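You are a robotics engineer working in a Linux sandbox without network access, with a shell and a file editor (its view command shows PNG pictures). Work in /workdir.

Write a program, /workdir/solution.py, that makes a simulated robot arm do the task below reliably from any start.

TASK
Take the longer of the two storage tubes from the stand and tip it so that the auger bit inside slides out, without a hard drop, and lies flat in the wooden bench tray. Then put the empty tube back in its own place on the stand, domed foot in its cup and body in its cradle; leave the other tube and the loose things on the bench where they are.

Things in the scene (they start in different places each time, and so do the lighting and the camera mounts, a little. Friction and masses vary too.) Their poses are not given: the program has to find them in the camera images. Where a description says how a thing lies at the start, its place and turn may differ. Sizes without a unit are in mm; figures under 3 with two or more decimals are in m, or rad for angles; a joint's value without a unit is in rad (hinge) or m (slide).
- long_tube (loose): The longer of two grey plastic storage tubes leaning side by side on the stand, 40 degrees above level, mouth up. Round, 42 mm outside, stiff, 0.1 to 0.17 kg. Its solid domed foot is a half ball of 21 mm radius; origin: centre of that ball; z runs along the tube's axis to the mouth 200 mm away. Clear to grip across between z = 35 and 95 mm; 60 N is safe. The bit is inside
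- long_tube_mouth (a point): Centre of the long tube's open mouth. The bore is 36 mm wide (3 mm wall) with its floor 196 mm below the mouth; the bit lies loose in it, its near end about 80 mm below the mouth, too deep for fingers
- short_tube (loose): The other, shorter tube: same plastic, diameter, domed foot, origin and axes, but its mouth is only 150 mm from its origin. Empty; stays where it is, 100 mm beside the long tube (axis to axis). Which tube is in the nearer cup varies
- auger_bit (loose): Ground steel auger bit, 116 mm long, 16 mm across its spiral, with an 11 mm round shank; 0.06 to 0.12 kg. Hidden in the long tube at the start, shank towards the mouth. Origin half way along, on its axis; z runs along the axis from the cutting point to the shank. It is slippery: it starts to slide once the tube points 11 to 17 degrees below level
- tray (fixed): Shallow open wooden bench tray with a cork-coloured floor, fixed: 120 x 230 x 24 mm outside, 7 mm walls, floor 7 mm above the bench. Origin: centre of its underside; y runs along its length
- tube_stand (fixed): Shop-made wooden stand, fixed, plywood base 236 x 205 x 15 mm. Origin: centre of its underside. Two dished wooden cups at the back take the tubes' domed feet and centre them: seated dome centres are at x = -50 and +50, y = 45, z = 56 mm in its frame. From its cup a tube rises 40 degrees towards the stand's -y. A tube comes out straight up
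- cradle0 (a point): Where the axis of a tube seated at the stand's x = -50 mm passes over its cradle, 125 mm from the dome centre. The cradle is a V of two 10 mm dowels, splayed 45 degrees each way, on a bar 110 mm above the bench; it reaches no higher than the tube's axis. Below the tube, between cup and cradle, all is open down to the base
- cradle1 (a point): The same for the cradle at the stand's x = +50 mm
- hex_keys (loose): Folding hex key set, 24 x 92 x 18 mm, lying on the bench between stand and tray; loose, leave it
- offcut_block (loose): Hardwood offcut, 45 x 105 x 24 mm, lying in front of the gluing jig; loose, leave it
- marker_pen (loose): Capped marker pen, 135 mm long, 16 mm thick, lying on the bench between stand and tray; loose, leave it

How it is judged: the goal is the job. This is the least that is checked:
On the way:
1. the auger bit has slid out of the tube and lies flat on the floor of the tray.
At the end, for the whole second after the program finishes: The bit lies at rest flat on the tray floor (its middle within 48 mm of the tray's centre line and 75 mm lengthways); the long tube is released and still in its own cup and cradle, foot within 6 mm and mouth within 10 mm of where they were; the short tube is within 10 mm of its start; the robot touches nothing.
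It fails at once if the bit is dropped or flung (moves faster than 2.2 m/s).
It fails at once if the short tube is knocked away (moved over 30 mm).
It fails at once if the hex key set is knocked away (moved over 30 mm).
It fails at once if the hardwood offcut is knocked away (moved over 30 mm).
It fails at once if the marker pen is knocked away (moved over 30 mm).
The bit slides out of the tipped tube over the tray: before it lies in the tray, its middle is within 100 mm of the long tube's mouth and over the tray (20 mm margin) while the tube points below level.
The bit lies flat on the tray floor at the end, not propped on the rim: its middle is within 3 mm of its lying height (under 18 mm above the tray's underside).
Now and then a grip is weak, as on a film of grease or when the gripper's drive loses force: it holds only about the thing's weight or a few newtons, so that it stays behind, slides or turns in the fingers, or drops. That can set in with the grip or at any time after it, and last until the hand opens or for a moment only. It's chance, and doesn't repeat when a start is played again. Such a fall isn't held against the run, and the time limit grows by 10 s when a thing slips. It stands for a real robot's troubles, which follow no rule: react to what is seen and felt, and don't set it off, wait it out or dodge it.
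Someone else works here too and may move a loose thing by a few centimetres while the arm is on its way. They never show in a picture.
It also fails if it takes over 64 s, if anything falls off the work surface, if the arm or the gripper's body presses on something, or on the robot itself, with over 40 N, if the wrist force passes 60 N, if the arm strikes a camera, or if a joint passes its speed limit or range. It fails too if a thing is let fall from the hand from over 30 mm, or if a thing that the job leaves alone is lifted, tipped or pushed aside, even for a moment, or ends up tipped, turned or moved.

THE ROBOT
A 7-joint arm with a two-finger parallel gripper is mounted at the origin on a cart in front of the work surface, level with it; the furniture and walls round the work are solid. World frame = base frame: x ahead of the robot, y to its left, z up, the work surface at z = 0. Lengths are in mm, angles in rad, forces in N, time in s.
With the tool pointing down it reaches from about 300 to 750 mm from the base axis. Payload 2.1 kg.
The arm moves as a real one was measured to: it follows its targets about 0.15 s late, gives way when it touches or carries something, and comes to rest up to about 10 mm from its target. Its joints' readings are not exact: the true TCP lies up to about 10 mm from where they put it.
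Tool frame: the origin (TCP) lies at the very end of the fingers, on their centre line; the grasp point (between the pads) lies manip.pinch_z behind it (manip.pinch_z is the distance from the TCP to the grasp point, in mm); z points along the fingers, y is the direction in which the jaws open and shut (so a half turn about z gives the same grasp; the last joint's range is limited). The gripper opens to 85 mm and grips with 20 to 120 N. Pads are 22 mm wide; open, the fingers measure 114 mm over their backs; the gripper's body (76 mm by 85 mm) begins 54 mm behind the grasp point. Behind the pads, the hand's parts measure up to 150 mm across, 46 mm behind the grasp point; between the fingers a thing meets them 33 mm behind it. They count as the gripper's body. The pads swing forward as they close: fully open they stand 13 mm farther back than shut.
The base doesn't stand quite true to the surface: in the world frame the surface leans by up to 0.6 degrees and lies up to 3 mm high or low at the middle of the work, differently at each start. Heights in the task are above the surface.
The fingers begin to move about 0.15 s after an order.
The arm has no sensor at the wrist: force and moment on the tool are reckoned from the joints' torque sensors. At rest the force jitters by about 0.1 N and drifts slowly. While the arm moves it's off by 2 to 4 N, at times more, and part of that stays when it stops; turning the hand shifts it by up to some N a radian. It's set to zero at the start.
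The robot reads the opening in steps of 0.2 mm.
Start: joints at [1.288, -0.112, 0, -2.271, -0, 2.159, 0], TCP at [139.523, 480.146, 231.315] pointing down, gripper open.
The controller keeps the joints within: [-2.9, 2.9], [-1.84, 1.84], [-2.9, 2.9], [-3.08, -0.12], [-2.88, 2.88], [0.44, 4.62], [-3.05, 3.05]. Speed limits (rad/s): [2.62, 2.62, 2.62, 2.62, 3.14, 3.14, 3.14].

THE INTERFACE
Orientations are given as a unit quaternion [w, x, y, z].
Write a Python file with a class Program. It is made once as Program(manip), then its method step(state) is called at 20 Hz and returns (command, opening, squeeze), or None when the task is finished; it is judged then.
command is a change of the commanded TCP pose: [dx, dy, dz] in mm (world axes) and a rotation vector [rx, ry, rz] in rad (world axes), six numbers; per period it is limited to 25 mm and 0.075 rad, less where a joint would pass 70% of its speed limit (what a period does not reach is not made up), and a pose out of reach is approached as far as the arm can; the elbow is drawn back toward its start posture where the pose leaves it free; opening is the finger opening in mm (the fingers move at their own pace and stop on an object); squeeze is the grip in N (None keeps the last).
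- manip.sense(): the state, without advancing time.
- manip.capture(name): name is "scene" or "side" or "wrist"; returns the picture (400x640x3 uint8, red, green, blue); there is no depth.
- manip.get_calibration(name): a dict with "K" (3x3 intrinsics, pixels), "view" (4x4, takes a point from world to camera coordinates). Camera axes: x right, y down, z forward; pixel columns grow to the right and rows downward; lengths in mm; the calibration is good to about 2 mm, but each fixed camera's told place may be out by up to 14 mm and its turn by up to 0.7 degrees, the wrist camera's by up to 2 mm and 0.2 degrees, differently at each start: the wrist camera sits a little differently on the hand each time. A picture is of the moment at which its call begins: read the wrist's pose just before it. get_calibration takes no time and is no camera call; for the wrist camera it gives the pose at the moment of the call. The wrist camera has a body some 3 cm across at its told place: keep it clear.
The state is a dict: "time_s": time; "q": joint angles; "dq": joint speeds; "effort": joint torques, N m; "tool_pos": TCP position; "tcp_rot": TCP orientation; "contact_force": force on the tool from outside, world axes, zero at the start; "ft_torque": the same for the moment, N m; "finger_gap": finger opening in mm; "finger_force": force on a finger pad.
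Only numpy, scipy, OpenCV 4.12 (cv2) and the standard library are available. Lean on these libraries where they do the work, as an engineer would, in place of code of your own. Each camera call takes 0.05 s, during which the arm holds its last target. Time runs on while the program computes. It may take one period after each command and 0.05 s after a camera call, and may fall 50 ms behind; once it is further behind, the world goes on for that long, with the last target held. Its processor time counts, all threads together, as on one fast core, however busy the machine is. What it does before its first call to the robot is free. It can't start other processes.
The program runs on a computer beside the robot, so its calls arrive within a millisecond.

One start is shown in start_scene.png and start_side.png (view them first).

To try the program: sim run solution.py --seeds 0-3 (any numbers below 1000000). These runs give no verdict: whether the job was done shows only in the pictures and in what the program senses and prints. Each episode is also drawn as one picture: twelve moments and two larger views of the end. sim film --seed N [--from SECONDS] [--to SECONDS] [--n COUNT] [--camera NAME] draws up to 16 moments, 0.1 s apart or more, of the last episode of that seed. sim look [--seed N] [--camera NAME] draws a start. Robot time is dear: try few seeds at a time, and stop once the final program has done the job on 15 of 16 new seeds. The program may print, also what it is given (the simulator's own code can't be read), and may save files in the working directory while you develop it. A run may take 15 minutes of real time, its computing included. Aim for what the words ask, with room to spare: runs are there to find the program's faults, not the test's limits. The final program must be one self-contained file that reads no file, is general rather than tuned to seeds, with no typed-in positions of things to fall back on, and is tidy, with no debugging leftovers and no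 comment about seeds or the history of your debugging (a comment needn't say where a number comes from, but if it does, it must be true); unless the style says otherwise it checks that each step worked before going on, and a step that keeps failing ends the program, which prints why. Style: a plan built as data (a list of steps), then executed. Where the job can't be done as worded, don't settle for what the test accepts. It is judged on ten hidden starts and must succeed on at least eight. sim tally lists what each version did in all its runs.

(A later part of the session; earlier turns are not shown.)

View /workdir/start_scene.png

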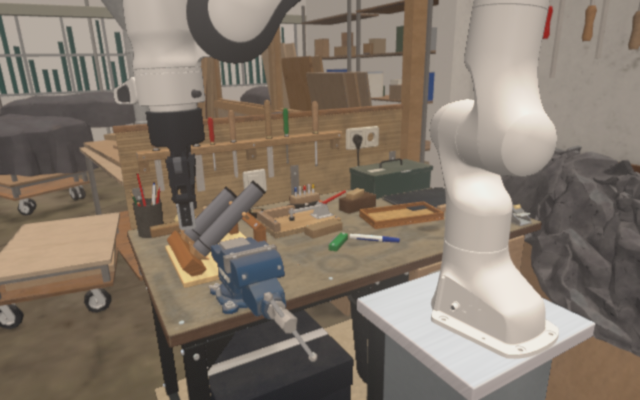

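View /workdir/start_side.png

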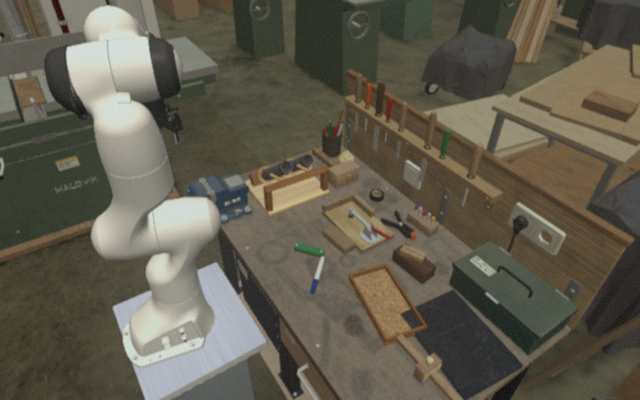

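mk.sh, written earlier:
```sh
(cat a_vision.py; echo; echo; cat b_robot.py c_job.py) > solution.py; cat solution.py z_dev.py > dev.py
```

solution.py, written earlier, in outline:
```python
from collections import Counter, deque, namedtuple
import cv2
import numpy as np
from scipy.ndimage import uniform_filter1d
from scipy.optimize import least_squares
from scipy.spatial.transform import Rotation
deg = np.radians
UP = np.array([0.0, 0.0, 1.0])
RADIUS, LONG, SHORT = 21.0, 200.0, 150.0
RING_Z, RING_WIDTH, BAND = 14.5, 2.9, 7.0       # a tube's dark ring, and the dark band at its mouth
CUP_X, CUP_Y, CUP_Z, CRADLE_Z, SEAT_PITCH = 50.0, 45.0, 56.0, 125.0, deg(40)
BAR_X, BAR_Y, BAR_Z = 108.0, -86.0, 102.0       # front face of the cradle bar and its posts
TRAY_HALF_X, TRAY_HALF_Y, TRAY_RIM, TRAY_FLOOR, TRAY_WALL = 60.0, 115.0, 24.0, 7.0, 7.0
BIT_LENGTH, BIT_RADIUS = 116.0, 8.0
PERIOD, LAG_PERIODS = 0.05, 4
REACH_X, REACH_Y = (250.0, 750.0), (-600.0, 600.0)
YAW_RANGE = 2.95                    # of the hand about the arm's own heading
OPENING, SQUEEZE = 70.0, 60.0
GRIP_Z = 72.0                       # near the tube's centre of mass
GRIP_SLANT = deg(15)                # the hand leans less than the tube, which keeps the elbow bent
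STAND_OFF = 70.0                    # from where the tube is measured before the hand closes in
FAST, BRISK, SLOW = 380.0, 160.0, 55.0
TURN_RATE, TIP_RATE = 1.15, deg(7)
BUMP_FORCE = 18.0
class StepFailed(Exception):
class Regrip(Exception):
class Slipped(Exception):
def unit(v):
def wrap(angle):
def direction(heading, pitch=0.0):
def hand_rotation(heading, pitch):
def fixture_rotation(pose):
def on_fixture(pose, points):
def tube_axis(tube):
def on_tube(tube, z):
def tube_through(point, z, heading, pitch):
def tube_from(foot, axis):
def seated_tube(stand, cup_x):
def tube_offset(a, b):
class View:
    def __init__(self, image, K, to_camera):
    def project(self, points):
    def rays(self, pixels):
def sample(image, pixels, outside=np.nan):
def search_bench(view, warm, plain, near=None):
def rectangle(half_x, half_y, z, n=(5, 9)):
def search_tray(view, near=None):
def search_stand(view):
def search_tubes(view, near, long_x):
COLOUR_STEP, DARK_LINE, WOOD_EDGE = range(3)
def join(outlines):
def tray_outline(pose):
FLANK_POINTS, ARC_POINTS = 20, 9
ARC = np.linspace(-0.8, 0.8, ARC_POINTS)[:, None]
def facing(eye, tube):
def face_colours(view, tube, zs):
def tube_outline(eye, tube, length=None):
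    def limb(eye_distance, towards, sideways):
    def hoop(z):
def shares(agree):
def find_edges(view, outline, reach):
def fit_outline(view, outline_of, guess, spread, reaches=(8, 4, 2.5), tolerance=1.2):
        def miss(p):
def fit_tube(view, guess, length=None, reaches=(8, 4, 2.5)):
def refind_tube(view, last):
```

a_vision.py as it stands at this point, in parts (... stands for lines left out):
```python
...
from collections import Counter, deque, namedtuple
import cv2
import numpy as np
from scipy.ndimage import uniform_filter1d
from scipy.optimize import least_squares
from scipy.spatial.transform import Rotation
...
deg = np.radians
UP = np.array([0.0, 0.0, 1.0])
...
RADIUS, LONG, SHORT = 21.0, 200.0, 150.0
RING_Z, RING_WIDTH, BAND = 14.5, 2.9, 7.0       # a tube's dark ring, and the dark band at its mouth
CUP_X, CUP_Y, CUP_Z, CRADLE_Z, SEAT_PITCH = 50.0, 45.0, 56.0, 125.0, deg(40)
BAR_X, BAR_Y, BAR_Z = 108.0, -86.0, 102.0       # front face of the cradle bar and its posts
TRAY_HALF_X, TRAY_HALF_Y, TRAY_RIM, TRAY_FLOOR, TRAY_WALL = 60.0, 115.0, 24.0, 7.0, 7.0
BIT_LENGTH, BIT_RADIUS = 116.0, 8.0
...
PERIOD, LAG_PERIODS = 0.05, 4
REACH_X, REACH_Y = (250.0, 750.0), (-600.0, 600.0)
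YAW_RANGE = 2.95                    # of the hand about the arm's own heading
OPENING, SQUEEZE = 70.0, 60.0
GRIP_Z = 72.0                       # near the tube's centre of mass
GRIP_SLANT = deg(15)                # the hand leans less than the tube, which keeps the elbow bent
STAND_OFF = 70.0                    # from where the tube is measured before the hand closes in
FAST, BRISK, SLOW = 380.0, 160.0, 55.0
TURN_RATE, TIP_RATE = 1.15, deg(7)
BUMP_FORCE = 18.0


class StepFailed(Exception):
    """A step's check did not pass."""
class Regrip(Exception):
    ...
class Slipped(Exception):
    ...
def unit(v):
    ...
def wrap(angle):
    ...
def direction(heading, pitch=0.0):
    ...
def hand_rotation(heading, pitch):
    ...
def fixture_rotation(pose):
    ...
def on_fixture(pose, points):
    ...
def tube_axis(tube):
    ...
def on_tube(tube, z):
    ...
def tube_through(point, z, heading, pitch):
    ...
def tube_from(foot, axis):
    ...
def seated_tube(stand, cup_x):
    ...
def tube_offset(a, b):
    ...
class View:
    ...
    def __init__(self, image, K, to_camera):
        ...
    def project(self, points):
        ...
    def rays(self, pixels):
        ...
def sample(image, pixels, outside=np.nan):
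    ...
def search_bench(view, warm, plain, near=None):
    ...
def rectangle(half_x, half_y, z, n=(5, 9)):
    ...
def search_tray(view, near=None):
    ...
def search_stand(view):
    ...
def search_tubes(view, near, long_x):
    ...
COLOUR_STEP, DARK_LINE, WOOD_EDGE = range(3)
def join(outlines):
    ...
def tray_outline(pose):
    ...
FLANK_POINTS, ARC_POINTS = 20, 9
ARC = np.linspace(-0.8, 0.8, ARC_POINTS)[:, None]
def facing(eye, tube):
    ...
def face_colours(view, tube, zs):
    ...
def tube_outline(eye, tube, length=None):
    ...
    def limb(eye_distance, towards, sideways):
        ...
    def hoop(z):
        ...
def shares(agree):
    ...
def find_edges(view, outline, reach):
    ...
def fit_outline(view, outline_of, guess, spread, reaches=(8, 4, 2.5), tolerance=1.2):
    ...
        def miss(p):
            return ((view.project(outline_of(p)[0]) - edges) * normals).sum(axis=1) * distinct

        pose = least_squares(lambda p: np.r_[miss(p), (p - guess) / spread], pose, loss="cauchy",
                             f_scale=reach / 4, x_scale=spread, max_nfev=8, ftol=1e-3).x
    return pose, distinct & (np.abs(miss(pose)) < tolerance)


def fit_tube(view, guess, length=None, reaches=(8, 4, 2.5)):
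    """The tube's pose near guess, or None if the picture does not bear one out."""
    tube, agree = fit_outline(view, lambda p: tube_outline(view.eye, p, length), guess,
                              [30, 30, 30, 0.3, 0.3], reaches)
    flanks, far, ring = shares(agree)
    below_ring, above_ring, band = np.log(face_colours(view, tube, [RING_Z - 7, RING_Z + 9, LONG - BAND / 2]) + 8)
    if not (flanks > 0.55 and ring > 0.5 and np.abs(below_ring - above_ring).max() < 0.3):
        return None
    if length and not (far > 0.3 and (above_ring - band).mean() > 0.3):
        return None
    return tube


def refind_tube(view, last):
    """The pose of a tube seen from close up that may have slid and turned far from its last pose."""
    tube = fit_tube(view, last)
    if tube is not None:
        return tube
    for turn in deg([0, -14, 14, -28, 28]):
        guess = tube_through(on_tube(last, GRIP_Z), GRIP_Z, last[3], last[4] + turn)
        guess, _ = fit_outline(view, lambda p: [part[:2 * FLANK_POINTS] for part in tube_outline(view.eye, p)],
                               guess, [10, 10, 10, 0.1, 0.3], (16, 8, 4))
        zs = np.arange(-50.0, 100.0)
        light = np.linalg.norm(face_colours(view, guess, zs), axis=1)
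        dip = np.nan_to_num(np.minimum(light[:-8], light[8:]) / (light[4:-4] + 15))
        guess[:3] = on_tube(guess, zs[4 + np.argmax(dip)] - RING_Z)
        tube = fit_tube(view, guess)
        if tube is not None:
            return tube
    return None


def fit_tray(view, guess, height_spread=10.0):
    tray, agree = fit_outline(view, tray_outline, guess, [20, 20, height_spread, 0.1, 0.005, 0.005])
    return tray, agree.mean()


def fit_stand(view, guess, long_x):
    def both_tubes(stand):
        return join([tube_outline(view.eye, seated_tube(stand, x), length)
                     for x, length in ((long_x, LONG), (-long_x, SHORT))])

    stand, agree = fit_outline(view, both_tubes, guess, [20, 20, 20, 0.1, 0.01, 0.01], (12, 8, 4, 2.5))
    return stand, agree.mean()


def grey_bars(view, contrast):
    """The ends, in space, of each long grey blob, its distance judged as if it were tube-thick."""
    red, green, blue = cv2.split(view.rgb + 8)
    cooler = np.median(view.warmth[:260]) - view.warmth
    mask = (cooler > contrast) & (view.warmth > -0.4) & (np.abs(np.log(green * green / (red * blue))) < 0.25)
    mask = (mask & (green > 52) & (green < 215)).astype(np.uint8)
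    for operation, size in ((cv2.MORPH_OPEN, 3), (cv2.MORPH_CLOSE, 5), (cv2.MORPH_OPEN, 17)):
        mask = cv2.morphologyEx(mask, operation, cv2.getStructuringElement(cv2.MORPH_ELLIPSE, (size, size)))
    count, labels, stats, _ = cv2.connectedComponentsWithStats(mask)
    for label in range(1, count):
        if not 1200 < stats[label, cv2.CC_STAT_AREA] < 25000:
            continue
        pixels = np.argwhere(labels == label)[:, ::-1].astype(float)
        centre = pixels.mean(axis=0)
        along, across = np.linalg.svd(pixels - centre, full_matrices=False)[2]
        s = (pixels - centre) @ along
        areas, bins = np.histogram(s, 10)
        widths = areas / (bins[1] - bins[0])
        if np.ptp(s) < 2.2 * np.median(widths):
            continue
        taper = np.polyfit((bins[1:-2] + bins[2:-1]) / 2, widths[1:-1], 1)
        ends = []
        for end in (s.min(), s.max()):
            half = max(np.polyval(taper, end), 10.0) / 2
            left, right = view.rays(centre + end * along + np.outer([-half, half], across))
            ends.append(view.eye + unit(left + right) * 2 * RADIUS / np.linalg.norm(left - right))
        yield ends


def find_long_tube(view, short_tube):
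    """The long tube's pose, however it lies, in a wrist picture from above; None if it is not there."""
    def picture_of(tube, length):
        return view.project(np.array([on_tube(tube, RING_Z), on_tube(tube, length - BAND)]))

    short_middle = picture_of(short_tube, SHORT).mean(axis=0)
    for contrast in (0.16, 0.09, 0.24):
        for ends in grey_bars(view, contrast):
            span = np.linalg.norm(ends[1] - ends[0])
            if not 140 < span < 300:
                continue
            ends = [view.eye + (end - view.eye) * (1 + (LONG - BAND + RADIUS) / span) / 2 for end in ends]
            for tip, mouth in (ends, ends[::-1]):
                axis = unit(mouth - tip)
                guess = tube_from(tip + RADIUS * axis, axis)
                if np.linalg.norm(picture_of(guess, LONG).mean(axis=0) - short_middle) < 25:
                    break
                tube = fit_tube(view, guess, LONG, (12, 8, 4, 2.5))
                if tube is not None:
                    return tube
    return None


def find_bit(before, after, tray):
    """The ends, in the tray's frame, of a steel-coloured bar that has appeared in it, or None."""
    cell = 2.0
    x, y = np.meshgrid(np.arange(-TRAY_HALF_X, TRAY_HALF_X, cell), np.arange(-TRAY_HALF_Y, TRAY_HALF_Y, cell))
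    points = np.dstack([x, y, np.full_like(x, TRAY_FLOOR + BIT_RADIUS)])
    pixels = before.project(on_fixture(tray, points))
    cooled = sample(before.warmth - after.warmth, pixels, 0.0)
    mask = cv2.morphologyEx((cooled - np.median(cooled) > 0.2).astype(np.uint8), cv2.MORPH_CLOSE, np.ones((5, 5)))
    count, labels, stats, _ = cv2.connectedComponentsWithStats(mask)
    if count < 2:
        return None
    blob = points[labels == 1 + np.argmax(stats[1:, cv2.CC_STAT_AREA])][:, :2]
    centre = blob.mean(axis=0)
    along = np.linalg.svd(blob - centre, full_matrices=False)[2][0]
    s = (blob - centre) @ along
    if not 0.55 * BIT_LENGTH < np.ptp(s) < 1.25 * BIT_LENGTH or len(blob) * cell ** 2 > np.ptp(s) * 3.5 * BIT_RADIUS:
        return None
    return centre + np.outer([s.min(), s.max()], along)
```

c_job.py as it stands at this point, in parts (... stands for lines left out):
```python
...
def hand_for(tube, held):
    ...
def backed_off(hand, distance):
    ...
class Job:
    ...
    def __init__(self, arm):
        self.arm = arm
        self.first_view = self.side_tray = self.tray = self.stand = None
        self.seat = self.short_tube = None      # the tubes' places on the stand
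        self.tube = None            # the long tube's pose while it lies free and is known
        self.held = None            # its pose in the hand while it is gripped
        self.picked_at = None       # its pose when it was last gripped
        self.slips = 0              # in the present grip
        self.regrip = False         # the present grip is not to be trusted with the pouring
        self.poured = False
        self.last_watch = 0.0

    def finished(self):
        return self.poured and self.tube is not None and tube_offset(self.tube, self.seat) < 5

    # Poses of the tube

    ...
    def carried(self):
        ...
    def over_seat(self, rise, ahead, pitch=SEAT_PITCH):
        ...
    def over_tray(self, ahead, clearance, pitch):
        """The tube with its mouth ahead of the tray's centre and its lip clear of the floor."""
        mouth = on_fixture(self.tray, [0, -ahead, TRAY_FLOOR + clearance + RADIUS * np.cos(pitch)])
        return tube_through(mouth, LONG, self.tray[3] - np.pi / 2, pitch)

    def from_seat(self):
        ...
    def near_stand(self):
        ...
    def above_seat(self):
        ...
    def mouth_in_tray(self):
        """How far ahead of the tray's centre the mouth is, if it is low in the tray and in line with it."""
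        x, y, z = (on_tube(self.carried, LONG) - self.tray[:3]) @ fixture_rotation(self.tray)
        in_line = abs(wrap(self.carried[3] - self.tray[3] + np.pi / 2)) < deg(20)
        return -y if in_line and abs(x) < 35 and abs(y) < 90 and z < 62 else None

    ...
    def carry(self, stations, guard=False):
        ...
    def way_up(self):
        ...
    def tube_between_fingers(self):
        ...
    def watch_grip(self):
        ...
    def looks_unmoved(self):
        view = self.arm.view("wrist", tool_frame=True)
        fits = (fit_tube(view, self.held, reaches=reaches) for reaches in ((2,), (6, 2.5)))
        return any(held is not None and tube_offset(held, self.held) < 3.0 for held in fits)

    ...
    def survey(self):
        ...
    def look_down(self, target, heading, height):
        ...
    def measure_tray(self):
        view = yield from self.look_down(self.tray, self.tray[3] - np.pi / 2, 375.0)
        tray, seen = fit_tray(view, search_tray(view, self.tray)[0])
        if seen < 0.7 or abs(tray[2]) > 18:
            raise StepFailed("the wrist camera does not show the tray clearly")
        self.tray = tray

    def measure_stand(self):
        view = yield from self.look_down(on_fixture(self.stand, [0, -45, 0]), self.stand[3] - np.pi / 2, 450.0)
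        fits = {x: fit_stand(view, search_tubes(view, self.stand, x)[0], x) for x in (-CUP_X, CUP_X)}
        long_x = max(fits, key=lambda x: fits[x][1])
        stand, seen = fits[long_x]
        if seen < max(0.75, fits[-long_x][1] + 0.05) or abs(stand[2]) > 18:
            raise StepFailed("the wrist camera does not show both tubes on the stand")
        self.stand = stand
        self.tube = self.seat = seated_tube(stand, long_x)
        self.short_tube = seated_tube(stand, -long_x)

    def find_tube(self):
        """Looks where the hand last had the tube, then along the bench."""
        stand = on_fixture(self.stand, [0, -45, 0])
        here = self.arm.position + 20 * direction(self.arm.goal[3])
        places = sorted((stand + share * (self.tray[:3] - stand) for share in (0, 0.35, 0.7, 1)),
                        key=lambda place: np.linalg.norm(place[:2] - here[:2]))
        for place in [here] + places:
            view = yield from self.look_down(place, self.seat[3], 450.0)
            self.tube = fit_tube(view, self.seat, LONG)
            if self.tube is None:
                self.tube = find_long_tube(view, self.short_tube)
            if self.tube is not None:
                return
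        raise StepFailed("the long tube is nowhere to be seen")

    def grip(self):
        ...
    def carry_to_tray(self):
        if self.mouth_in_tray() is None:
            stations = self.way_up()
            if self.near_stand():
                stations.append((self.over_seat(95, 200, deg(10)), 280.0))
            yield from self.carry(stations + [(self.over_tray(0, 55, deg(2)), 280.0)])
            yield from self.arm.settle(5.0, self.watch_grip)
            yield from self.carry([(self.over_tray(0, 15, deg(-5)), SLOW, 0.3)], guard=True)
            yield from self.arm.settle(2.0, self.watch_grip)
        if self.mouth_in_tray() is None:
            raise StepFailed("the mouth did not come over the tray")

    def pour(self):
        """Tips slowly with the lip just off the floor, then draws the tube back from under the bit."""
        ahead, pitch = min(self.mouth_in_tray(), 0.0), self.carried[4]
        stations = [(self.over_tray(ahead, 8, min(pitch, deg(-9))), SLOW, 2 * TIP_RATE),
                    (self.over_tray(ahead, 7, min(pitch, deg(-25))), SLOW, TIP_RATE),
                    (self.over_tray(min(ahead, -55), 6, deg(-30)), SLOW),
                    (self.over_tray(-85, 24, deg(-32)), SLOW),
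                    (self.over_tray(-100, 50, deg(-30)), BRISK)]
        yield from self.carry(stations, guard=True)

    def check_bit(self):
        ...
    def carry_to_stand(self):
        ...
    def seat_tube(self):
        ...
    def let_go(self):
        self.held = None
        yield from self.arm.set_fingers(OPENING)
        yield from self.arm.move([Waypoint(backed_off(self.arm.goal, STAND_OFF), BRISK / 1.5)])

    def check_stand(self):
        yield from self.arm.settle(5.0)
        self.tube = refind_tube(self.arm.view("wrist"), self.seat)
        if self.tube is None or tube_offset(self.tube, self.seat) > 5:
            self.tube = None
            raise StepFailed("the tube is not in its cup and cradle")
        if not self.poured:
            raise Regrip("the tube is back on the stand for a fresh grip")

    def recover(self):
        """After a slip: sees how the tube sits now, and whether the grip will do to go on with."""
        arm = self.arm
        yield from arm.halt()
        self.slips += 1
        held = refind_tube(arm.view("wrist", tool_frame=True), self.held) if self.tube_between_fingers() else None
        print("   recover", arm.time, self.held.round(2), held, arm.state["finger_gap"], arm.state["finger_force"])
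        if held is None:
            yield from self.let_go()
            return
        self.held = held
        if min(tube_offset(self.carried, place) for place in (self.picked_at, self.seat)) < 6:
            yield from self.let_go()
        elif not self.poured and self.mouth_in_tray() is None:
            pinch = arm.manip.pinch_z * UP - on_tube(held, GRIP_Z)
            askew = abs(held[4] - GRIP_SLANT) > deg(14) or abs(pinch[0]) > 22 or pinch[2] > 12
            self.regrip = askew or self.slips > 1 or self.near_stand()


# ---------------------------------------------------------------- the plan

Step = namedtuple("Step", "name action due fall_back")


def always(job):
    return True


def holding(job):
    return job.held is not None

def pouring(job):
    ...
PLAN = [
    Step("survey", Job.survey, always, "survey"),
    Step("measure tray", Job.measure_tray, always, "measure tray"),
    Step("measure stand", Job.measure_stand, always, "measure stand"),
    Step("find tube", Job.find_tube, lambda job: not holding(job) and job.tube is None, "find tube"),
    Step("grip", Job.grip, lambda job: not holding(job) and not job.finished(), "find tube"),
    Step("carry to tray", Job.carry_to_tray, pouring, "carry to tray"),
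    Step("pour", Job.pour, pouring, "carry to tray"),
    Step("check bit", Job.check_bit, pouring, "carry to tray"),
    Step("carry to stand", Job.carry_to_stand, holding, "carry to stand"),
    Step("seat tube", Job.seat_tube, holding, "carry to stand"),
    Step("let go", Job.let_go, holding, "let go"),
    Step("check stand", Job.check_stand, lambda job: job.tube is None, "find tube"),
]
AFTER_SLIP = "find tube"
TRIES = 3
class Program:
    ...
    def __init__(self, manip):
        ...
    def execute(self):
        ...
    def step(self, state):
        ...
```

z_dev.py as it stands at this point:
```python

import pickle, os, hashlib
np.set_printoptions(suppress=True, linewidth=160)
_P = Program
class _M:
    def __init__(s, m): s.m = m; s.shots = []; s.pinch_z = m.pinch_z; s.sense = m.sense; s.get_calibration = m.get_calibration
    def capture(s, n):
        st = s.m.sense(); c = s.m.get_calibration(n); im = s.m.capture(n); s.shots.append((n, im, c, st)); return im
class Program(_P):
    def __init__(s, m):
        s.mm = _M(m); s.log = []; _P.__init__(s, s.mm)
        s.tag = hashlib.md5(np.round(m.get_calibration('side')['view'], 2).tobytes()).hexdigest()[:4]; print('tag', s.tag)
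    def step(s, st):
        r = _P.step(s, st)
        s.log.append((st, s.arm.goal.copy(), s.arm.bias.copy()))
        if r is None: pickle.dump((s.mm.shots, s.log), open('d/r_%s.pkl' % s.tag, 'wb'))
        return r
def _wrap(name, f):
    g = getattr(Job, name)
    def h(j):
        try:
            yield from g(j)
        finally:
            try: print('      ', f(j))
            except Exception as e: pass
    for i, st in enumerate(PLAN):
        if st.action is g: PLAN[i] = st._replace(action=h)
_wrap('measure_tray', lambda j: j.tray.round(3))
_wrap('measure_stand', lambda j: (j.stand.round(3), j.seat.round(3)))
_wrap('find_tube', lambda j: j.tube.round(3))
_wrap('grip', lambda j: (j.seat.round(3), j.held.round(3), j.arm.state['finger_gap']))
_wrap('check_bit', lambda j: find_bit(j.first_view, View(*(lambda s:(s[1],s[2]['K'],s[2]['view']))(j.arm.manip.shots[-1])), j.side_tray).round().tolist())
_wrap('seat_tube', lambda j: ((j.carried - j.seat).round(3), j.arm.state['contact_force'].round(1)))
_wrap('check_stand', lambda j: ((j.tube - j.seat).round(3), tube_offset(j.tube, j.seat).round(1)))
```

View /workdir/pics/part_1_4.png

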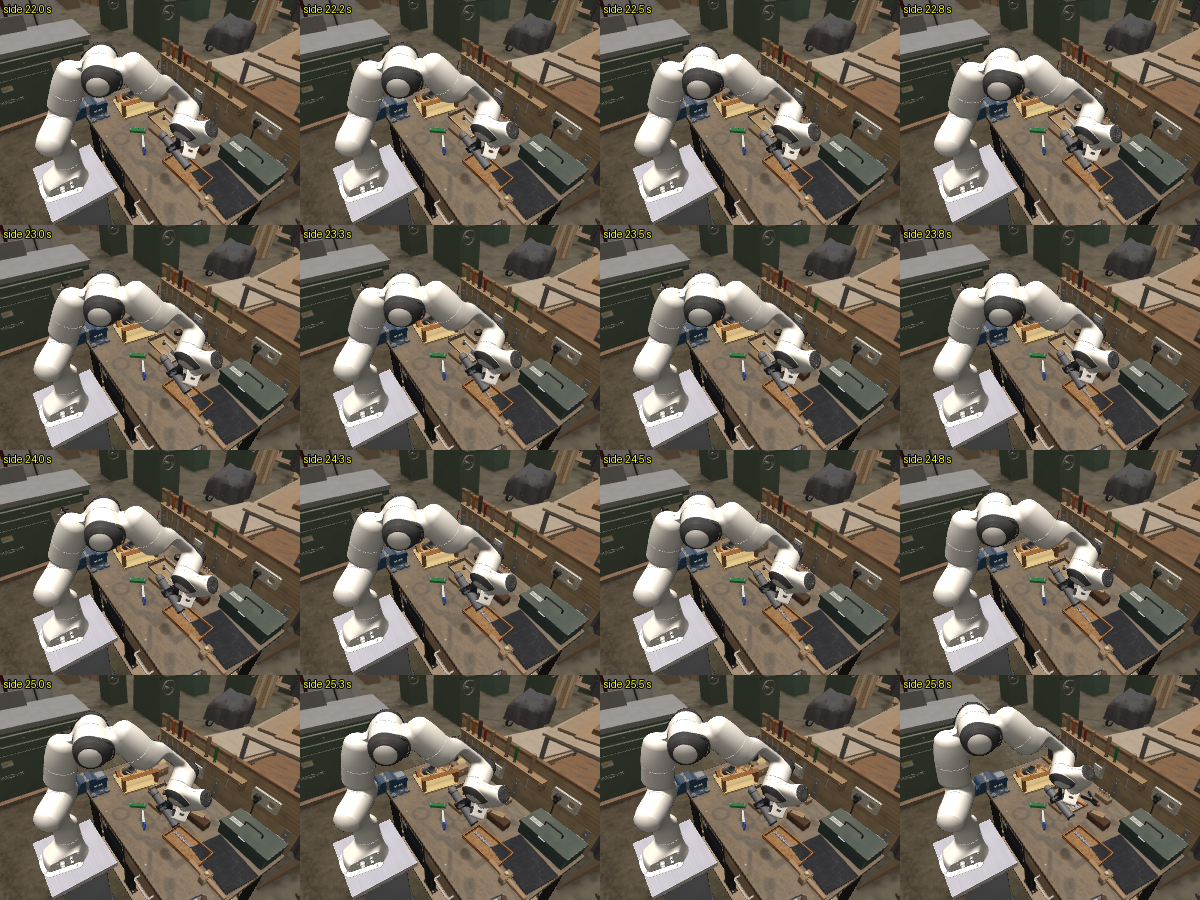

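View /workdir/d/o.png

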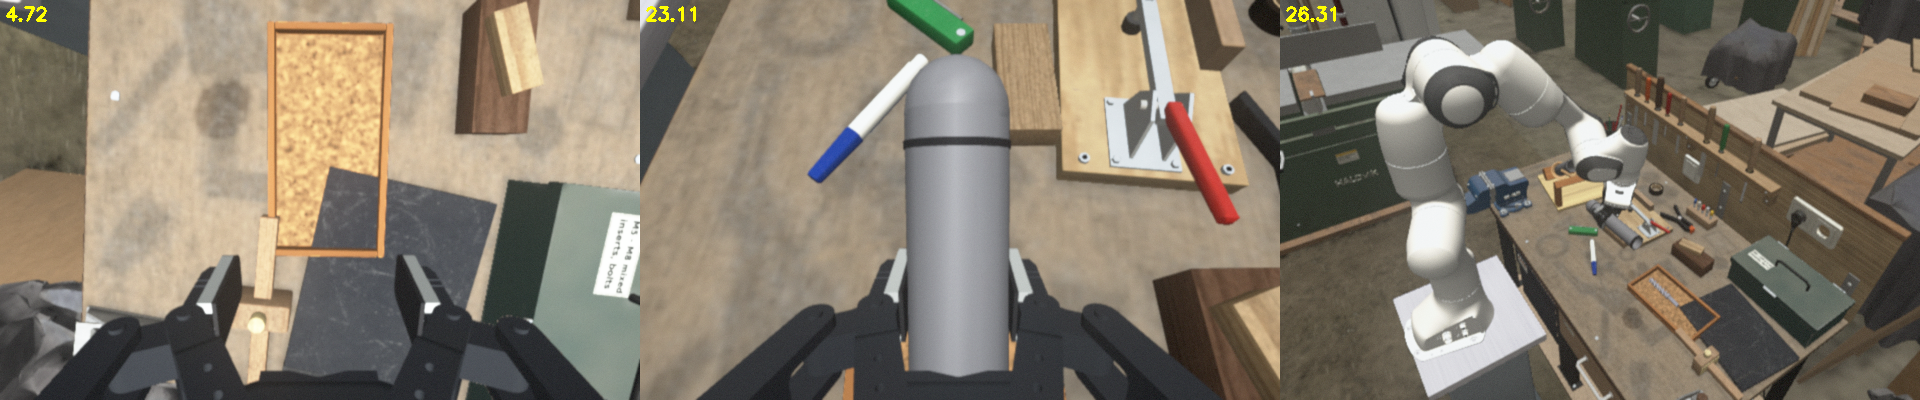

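```bash
cd /workdir; cat > t5.py <<'E'
from solution import *
import pickle
rows=[[],[]]
for tag in '71c4 bb95 1204 266e 5d35 cbb8 3948 5f3f c94c aa1c 1c61'.split():
    S,L=pickle.load(open(f'd/r_{tag}.pkl','rb'));V=lambda s:View(s[1],s[2]['K'],s[2]['view'])
    v0=V(S[0]);t=search_tray(v0)[0];t[3]=wrap(2*t[3])/2;ts=fit_tray(v0,t,.01)[0]
    v1=V(S[1]);tw=fit_tray(v1,search_tray(v1,ts)[0])[0]
    v2=V([s for s in S if s[0]=='side'][-1])
    x,y=np.meshgrid(np.arange(-80,80,1.),np.arange(130,-170,-1.))
    for r,v,t,z in((0,v1,tw,8),(1,v2,ts,15)):
        rows[r].append(sample(v.rgb,v.project(on_fixture(t,np.dstack([x,y,x*0+z]))),0)[:,:,::-1])
cv2.imwrite('d/o.png',np.vstack([np.hstack(r) for r in rows]).astype(np.uint8))
E
python3 t5.py
```

View /workdir/d/o.png

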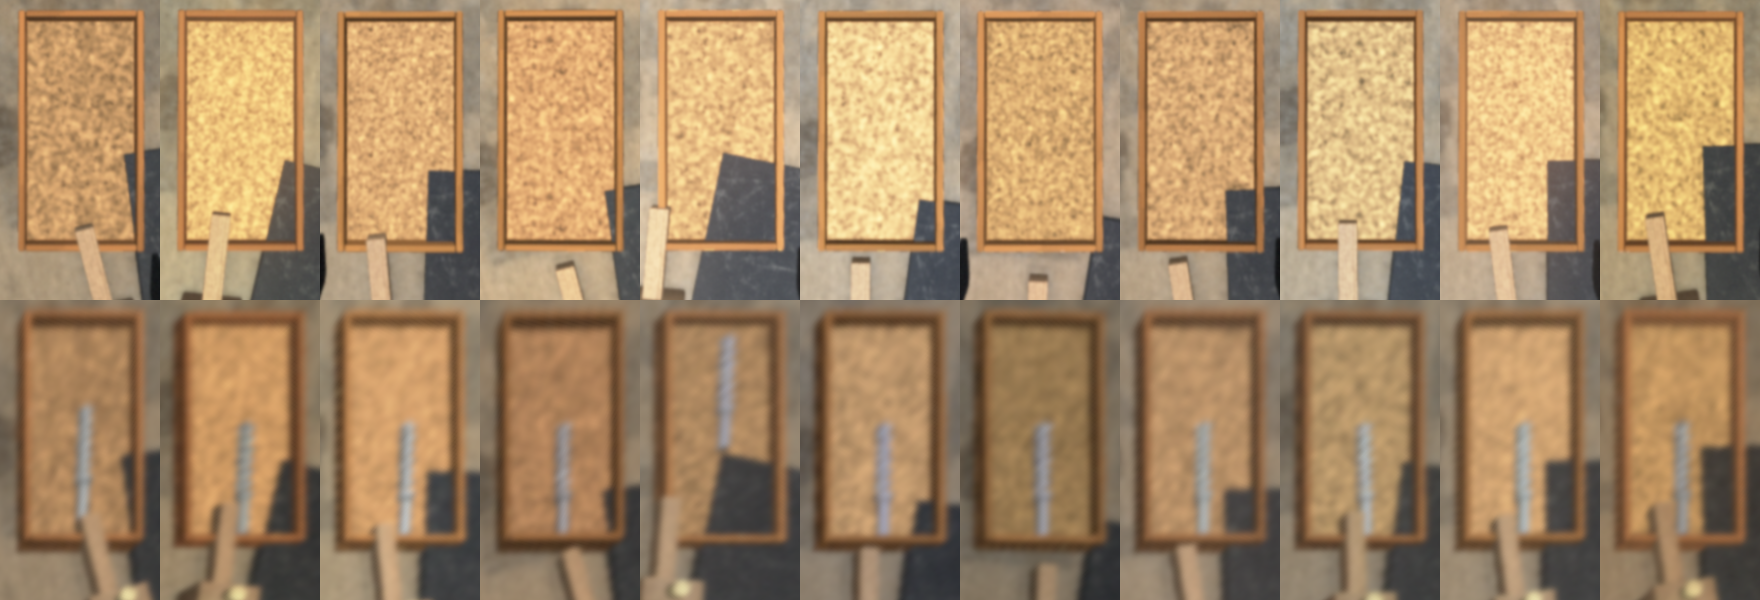

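```bash
cd /workdir; python3 - <<'E'
s=open('a_vision.py').read()
s=s.replace('''def find_bit(''','''def clear_lane(view, tray):
    """The x, in the tray's frame, of the lane along it that has the longest run of bare cork."""
    xs, ahead = np.arange(-40.0, 41.0, 2.0), np.arange(-60.0, 101.0, 2.0)
    x, y = np.meshgrid(xs, -ahead)
    floor = on_fixture(tray, np.dstack([x, y, np.full_like(x, TRAY_FLOOR)]))
    warmth = cv2.medianBlur(sample(view.warmth, view.project(floor), 0.0), 5)
    covered = (warmth < np.median(warmth) - 0.3).astype(np.uint8)
    blocked = cv2.dilate(covered, np.ones((1, 17), np.uint8)).cumsum(axis=0) > 0
    merit = 2.0 * (~blocked).sum(axis=0) - 0.3 * np.abs(xs)
    return xs[np.argmax(np.where(np.abs(xs) <= 24, merit, -np.inf))]


def find_bit(''')
open('a_vision.py','w').write(s)
s=open('c_job.py').read()
s=s.replace("on_fixture(self.tray, [0, -ahead,","on_fixture(self.tray, [self.lane, -ahead,")
s=s.replace("        self.tray = tray\n","        self.tray, self.lane = tray, clear_lane(view, tray)\n")
s=s.replace("self.tray = self.stand = None","self.tray = self.lane = self.stand = None")
s=s.replace("over_tray(0, 55","over_tray(POUR_AT, 55").replace("over_tray(0, 15,","over_tray(POUR_AT, 19,").replace("min(self.mouth_in_tray(), 0.0)","min(self.mouth_in_tray(), POUR_AT)")
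s=s.replace('''(self.over_tray(ahead, 8, min(pitch, deg(-9))), SLOW, 2 * TIP_RATE),
''','''(self.over_tray(ahead, 13, min(pitch, deg(-9))), SLOW, 2 * TIP_RATE),
                    (self.over_tray(ahead, 7, min(pitch, deg(-15))), SLOW, TIP_RATE),
''')
s=s.replace("abs(x) < 35 and abs(y) < 90 and z < 62","abs(x - self.lane) < 25 and abs(y) < 90 and z < 62")
a=s.index("        held = refind_tube(arm.view(\"wrist\", tool_frame=True), self.held) if");b=s.index("        self.held = held\n        if min")
s=s[:a]+'''        held = None
        for _ in range(3):
            if held is None and self.tube_between_fingers():
                held = refind_tube(arm.view("wrist", tool_frame=True), self.held)
                yield from arm.wait(PERIOD)
        print("   recover", arm.time, self.held.round(2), held, arm.state["finger_gap"], arm.state["finger_force"])
        if held is None:
            if self.tube_between_fingers():
                yield from self.lower_blindly()
            yield from self.let_go()
            return
'''+s[b:]
s=s.replace('''    def recover(self):''','''    def lower_blindly(self):
        """Lowers a tube that is felt but not seen until it meets something, so as not to drop it."""
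        lowest = np.r_[self.arm.goal[:2], self.stand[2] + 25, self.arm.goal[3:]]
        with suppress(StepFailed):
            yield from self.arm.move([Waypoint(lowest, SLOW)], guard=True)

    def recover(self):''')
open('c_job.py','w').write(s)
s=open('a_vision.py').read()
s=s.replace("namedtuple\n\n","namedtuple\nfrom contextlib import suppress\n\n",1).replace("FAST, BRISK","POUR_AT = -20.0                     # the mouth's place along the tray: the bit runs on from there\nFAST, BRISK")
open('a_vision.py','w').write(s)
E
sed -i "s/lambda j: j.tray.round(3)/lambda j: (j.tray.round(3), j.lane)/" z_dev.py; sh mk.sh
cat > t6.py <<'E'
from solution import *
import pickle,time
np.set_printoptions(precision=2,suppress=True,linewidth=200)
rng=np.random.default_rng(0);res=[]
for tag in 'bb95 1204 266e 5d35 cbb8 3948 5f3f c94c aa1c 1c61'.split():
    S,L=pickle.load(open(f'd/r_{tag}.pkl','rb'));V=lambda s:View(s[1],s[2]['K'],s[2]['view'])
    v0=V(S[0]);t=search_tray(v0)[0];t[3]=wrap(2*t[3])/2
    v1=V(S[1]);tw=fit_tray(v1,search_tray(v1,t)[0])[0]
    ff=[l[0]['finger_force'] for l in L if 14<l[0]['time_s']<29]
    st=search_stand(v0)[0];v2=V(S[2]);fits={x:fit_stand(v2,search_tubes(v2,st,x)[0],x) for x in(-50,50)};lx=max(fits,key=lambda x:fits[x][1])
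    f=find_long_tube(v2,seated_tube(fits[lx][0],-lx))
    print(tag,clear_lane(v1,tw),round(min(ff)),round(max(ff)),[round(v[1],2) for v in fits.values()],None if f is None else f-seated_tube(fits[lx][0],lx))
    H=[]
    for s in S:
        if s[0]=='wrist' and s[3]['finger_force']>30:
            T=np.eye(4);T[:3,:3]=Rotation.from_quat(s[3]['tcp_rot'],scalar_first=True).as_matrix()*[1,-1,-1];T[:3,3]=s[3]['tool_pos']
            v=View(s[1],s[2]['K'],s[2]['view']@T);h=fit_tube(v,np.array([-70,0,0,0,.26]))
            if h is None: print('miss');continue
            H.append(h)
            if rng.random()<.25:
                d=rng.uniform(-1,1,3)*[35,12,.6]
                g=tube_through(on_tube(h,GRIP_Z+d[0])+d[1]*UP,GRIP_Z,h[3],h[4]+d[2]);t0=time.time()
                r=refind_tube(v,g);res.append(np.r_[d,-1 if r is None else tube_offset(r,h),time.time()-t0])
    H=np.array(H);print('   ',np.ptp(H,axis=0)*[1,1,1,57,57])
res=np.array(res);print(len(res),res[:,4].mean());print(res[(res[:,3]<0)|(res[:,3]>2)])
E
python3 t6.py
```

```text
bb95 0.0 62 63 [np.float64(0.83), np.float64(1.0)] None
    [0.62 0.35 1.69 0.29 1.3 ]
1204 0.0 61 61 [np.float64(0.78), np.float64(0.99)] None
    [0.58 0.49 4.05 0.59 2.61]
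266e 0.0 61 61 [np.float64(0.72), np.float64(1.0)] None
    [0.75 0.26 1.71 0.24 1.24]
5d35 -24.0 61 63 [np.float64(0.82), np.float64(1.0)] [ 0.59  0.61 -1.82  0.   -0.01]
    [0.99 0.82 5.91 0.44 1.57]
cbb8 0.0 61 61 [np.float64(1.0), np.float64(0.73)] None
    [1.3  0.18 3.14 0.19 2.59]
3948 0.0 61 62 [np.float64(1.0), np.float64(0.81)] None
    [1.01 0.2  2.59 0.21 2.09]
5f3f 0.0 61 63 [np.float64(0.66), np.float64(1.0)] None
    [0.96 0.21 2.49 0.22 2.48]
c94c 0.0 61 61 [np.float64(1.0), np.float64(0.83)] [-0.5   0.83 -3.33  0.    0.01]
    [0.95 0.31 2.25 0.31 1.9 ]
aa1c 0.0 61 61 [np.float64(1.0), np.float64(0.72)] None
    [3.79 0.83 6.16 0.91 7.47]
1c61 0.0 62 65 [np.float64(0.78), np.float64(1.0)] [ 0.52  0.76 -2.39  0.   -0.01]
    [0.65 0.37 1.97 0.31 1.46]
145 0.0605977568133124
[[  8.62  -9.98   0.4   19.06   0.02]
 [ -3.48   7.11  -0.32   2.1    0.02]
 [ -6.68  -7.24  -0.49  11.82   0.02]
 [ 21.13  10.16  -0.28  29.13   0.07]
 [ -0.     5.86  -0.39  23.57   0.06]
 [ -3.35  -2.53  -0.32   6.48   0.02]
 [ 26.27  10.6   -0.29  21.49   0.06]
 [ -1.19  -7.61   0.57  19.59   0.02]
 [  5.73   5.66   0.35  14.66   0.02]
 [ 11.46   6.    -0.4   19.67   0.15]
 [ 34.42  10.06  -0.25  33.66   0.07]
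 [ 28.88   6.59  -0.36  21.39   0.08]
 [ 11.62   6.42  -0.21  19.19   0.11]
 [-27.59   8.53  -0.17  25.67   0.02]
 [  9.93  -7.85   0.39  12.22   0.02]
 [  4.     6.52   0.25   3.59   0.02]
 [-16.35 -10.41  -0.55  27.97   0.03]]
```

```bash
cd /workdir; cat > t7.py <<'E'
from solution import *
import pickle,time
np.set_printoptions(precision=2,suppress=True,linewidth=200)
cc=cv2.connectedComponentsWithStats
def hook(m):
    global M;M=m;return cc(m)
cv2.connectedComponentsWithStats=hook
o=[]
for tag in 'bb95 1204 266e cbb8 3948 5f3f'.split():
    S,L=pickle.load(open(f'd/r_{tag}.pkl','rb'));V=lambda s:View(s[1],s[2]['K'],s[2]['view'])
    v0=V(S[0]);st=search_stand(v0)[0];v=V(S[2]);fits={x:fit_stand(v,search_tubes(v,st,x)[0],x) for x in(-50,50)};lx=max(fits,key=lambda x:fits[x][1])
    T=seated_tube(fits[lx][0],lx);print(tag,on_tube(T,-21),on_tube(T,193),fit_tube(v,T,LONG))
    for c in(.09,.24,.16):
        for e in grey_bars(v,c):
            if np.linalg.norm(v.project((e[0]+e[1])/2)-v.project(on_tube(T,100)))<30: print('  ',c,e[0],e[1],np.linalg.norm(e[0]-e[1]).round())
    im=v.rgb[:,:,::-1].copy();im[M>0,2]=255;o.append(im)
cv2.imwrite('d/o.png',np.vstack([np.hstack(o[:3]),np.hstack(o[3:])]).astype(np.uint8))
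E
python3 t7.py
```

View /workdir/d/o.png

```text
bb95 [546.58 391.09  45.35] [551.2  227.84 183.64] [547.59 375.93  56.7   -1.54   0.69]
   0.09 [550.68 409.    14.88] [561.03 205.78 160.14] 250.0
   0.16 [ 575.46  453.12 -127.5 ] [557.44 232.25 150.87] 356.0
1204 [544.2  365.2   47.61] [533.57 200.67 184.04] [543.61 349.76  59.17  -1.63   0.68]
   0.09 [550.1  382.62   2.67] [536.34 201.24 167.08] 245.0
   0.16 [551.06 382.76  -3.19] [537.5  199.6  158.62] 245.0
266e [525.49 354.66  45.81] [524.34 190.94 183.62] [525.83 339.36  57.48  -1.58   0.69]
   0.09 [529.19 373.71  14.54] [526.3  196.85 168.01] 234.0
   0.24 [532.04 378.69  -5.21] [528.06 195.58 159.37] 246.0
   0.16 [530.19 375.94   7.05] [527.03 196.24 164.13] 239.0
cbb8 [487.56 390.97  46.71] [463.82 227.66 182.95] [485.06 375.61  58.36  -1.72   0.68]
   0.09 [486.67 409.37   3.42] [460.88 228.53 158.68] 240.0
   0.16 [485.39 413.53 -16.93] [459.75 226.88 151.14] 252.0
3948 [457.73 364.78  49.5 ] [462.89 201.15 187.32] [457.95 349.07  61.82  -1.54   0.69]
   0.09 [454.36 378.55  20.63] [460.69 203.01 174.8 ] 234.0
   0.24 [451.25 381.88   0.53] [459.45 201.62 166.35] 245.0
   0.16 [453.55 379.79  15.08] [459.95 202.56 170.  ] 235.0
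5f3f [567.12 386.48  51.84] [545.21 222.92 188.1 ] [565.58 371.11  63.34  -1.7    0.68]
   0.09 [574.92 400.64  16.77] [548.98 223.87 172.83] 237.0
   0.24 [578.99 403.35  -1.53] [551.68 221.32 161.17] 246.0
   0.16 [577.32 402.73   6.66] [549.66 223.62 168.87] 243.0
```

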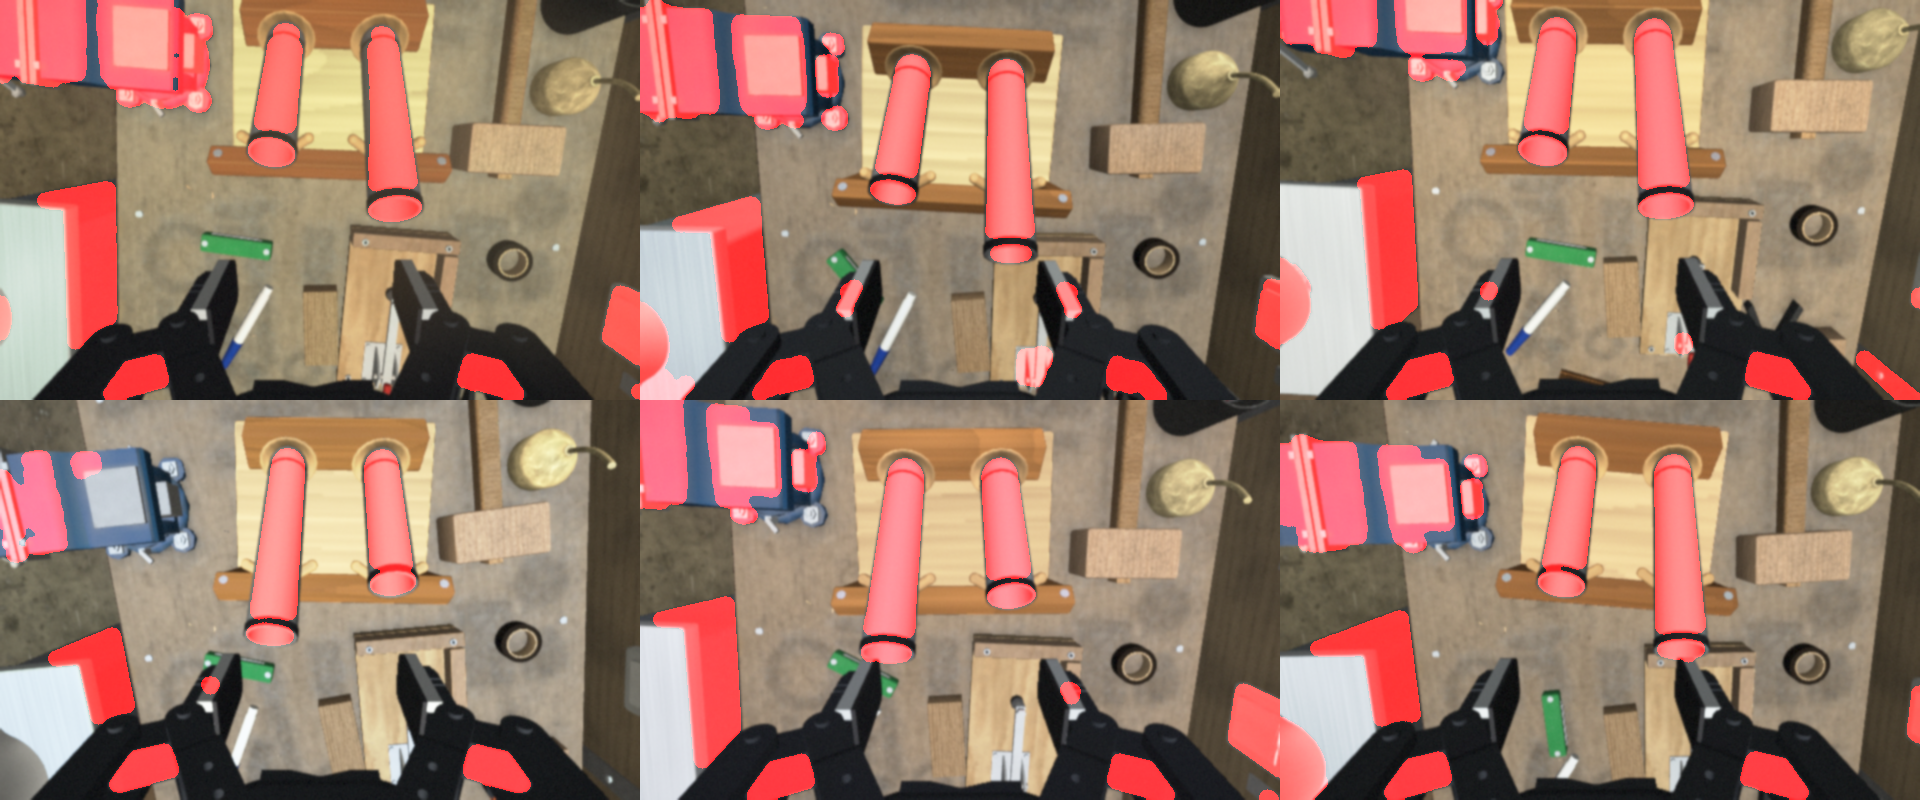

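```bash
cd /workdir; python3 - <<'E'
s=open('a_vision.py').read()
a=s.index("def fit_tube");b=s.index("def fit_tray")
s=s[:a]+'''def fit_tube(view, guess, length=None, reaches=(8, 4, 2.5)):
    """The tube's pose near guess, and the share of its flanks seen: 0 if its marks are missing."""
    tube, agree = fit_outline(view, lambda p: tube_outline(view.eye, p, length), guess,
                              [30, 30, 30, 0.3, 0.3], reaches)
    flanks, far, ring = shares(agree)
    below_ring, above_ring, band = np.log(face_colours(view, tube, [RING_Z - 7, RING_Z + 9, LONG - BAND / 2]) + 8)
    marked = ring > 0.5 and np.abs(below_ring - above_ring).max() < 0.3
    if length:
        marked = marked and far > 0.3 and (above_ring - band).mean() > 0.3
    return tube, flanks * marked


def fit_tube_roughly_placed(view, guess, length=None):
    """As fit_tube, from a poor guess: first the flanks, then the ring along them, then all."""
    tube, _ = fit_outline(view, lambda p: [part[:2 * FLANK_POINTS] for part in tube_outline(view.eye, p, length)],
                          guess, [15, 15, 15, 0.1, 0.3], (16, 12, 8, 4))
    zs = np.arange(-50.0, 100.0)
    light = np.linalg.norm(face_colours(view, tube, zs), axis=1)
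    dip = np.nan_to_num(np.minimum(light[:-8], light[8:]) / (light[4:-4] + 15))
    tube[:3] = on_tube(tube, zs[4 + np.argmax(dip)] - RING_Z)
    return fit_tube(view, tube, length, (12, 8, 4, 2.5))


def best_sighting(fits):
    """The first excellent one of the fits (pose, share seen), else the best, or None if all are poor."""
    best, best_seen = None, 0.65
    for tube, seen in fits:
        if seen > best_seen:
            best, best_seen = tube, seen
        if seen > 0.92:
            break
    return best


def refind_tube(view, last):
    """The pose of a tube seen from close up that may have slid and turned far from its last pose."""
    def fits():
        yield fit_tube(view, last)
        for turn in deg([0, -14, 14, -28, 28]):
            yield fit_tube_roughly_placed(view, tube_through(on_tube(last, GRIP_Z), GRIP_Z, last[3], last[4] + turn))

    return best_sighting(fits())


'''+s[b:]
a=s.index("def find_long_tube");b=s.index("def clear_lane")
s=s[:a]+'''def find_long_tube(view, seat, short_tube):
    """The long tube's pose, however it lies, in a wrist picture from above; None if it is not there."""
    def fits():
        yield fit_tube(view, seat, LONG)
        short_middle = view.project(on_tube(short_tube, SHORT / 2))
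        for contrast in (0.16, 0.09, 0.24):
            for ends in grey_bars(view, contrast):
                span = np.linalg.norm(ends[1] - ends[0])
                if not 140 < span < 320 or np.linalg.norm(view.project(ends).mean(axis=0) - short_middle) < 25:
                    continue
                ends = view.eye + (ends - view.eye) * (LONG + RADIUS) / span
                for tip, mouth in (ends, ends[::-1]):
                    axis = unit(mouth - tip)
                    yield fit_tube_roughly_placed(view, tube_from(tip + RADIUS * axis, axis), LONG)

    return best_sighting(fits())


'''+s[b:]
s=s.replace("        yield ends\n","        yield np.array(ends)\n")
open('a_vision.py','w').write(s)
s=open('c_job.py').read()
s=s.replace("any(held is not None and tube_offset(held, self.held) < 3.0 for held in fits)","any(seen > 0.55 and tube_offset(held, self.held) < 3.0 for held, seen in fits)")
s=s.replace('''            self.tube = fit_tube(view, self.seat, LONG)
            if self.tube is None:
                self.tube = find_long_tube(view, self.short_tube)
''','''            self.tube = find_long_tube(view, self.seat, self.short_tube)
''').replace("[0, -45, 0]","[0, -35, 0]").replace("450.0)","470.0)")
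open('c_job.py','w').write(s)
E
sh mk.sh; sed -i 's/find_long_tube(v2,/find_long_tube(v2,np.array([0,0,0,0,0.]),/; s/h=fit_tube(v,np.array(\[-70,0,0,0,.26\]))/h=refind_tube(v,np.array([-70,0,0,0,.26]))/' t6.py; python3 t6.py
```

```text
bb95 0.0 62 63 [np.float64(0.83), np.float64(1.0)] [ 0.56  0.88 -2.25  0.   -0.01]
    [0.62 0.35 1.69 0.29 1.3 ]
1204 0.0 61 61 [np.float64(0.78), np.float64(0.99)] [ 0.47  0.73 -1.88  0.   -0.01]
    [0.68 0.49 4.05 0.58 2.84]
266e 0.0 61 61 [np.float64(0.72), np.float64(1.0)] [ 0.45  0.76 -1.87  0.   -0.01]
    [0.75 0.25 1.68 0.23 1.26]
5d35 -24.0 61 63 [np.float64(0.82), np.float64(1.0)] [ 0.59  0.6  -1.79  0.   -0.01]
    [0.95 0.82 5.91 0.51 1.88]
cbb8 0.0 61 61 [np.float64(1.0), np.float64(0.73)] [-0.17  0.69 -1.76 -0.   -0.01]
    [2.71 0.47 5.47 0.45 5.17]
3948 0.0 61 62 [np.float64(1.0), np.float64(0.81)] [-0.28  0.35 -1.2  -0.   -0.01]
    [1.01 0.22 2.59 0.23 2.09]
5f3f 0.0 61 63 [np.float64(0.66), np.float64(1.0)] [ 0.61  0.69 -1.89  0.   -0.01]
    [0.96 0.21 2.49 0.24 2.47]
c94c 0.0 61 61 [np.float64(1.0), np.float64(0.83)] [-0.29  0.6  -1.67 -0.   -0.01]
    [1.4  0.43 2.97 0.43 2.76]
aa1c 0.0 61 61 [np.float64(1.0), np.float64(0.72)] [-0.29  0.5  -1.44 -0.   -0.01]
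    [ 6.62  0.93  6.16  2.34 15.31]
1c61 0.0 62 65 [np.float64(0.78), np.float64(1.0)] [ 0.46  0.64 -1.74  0.   -0.01]
    [0.65 0.37 1.97 0.31 1.46]
145 0.09935843204629832
[[ -7.6  -10.23  -0.03  -1.     0.28]
 [  4.     6.52   0.25   3.59   0.02]]
```

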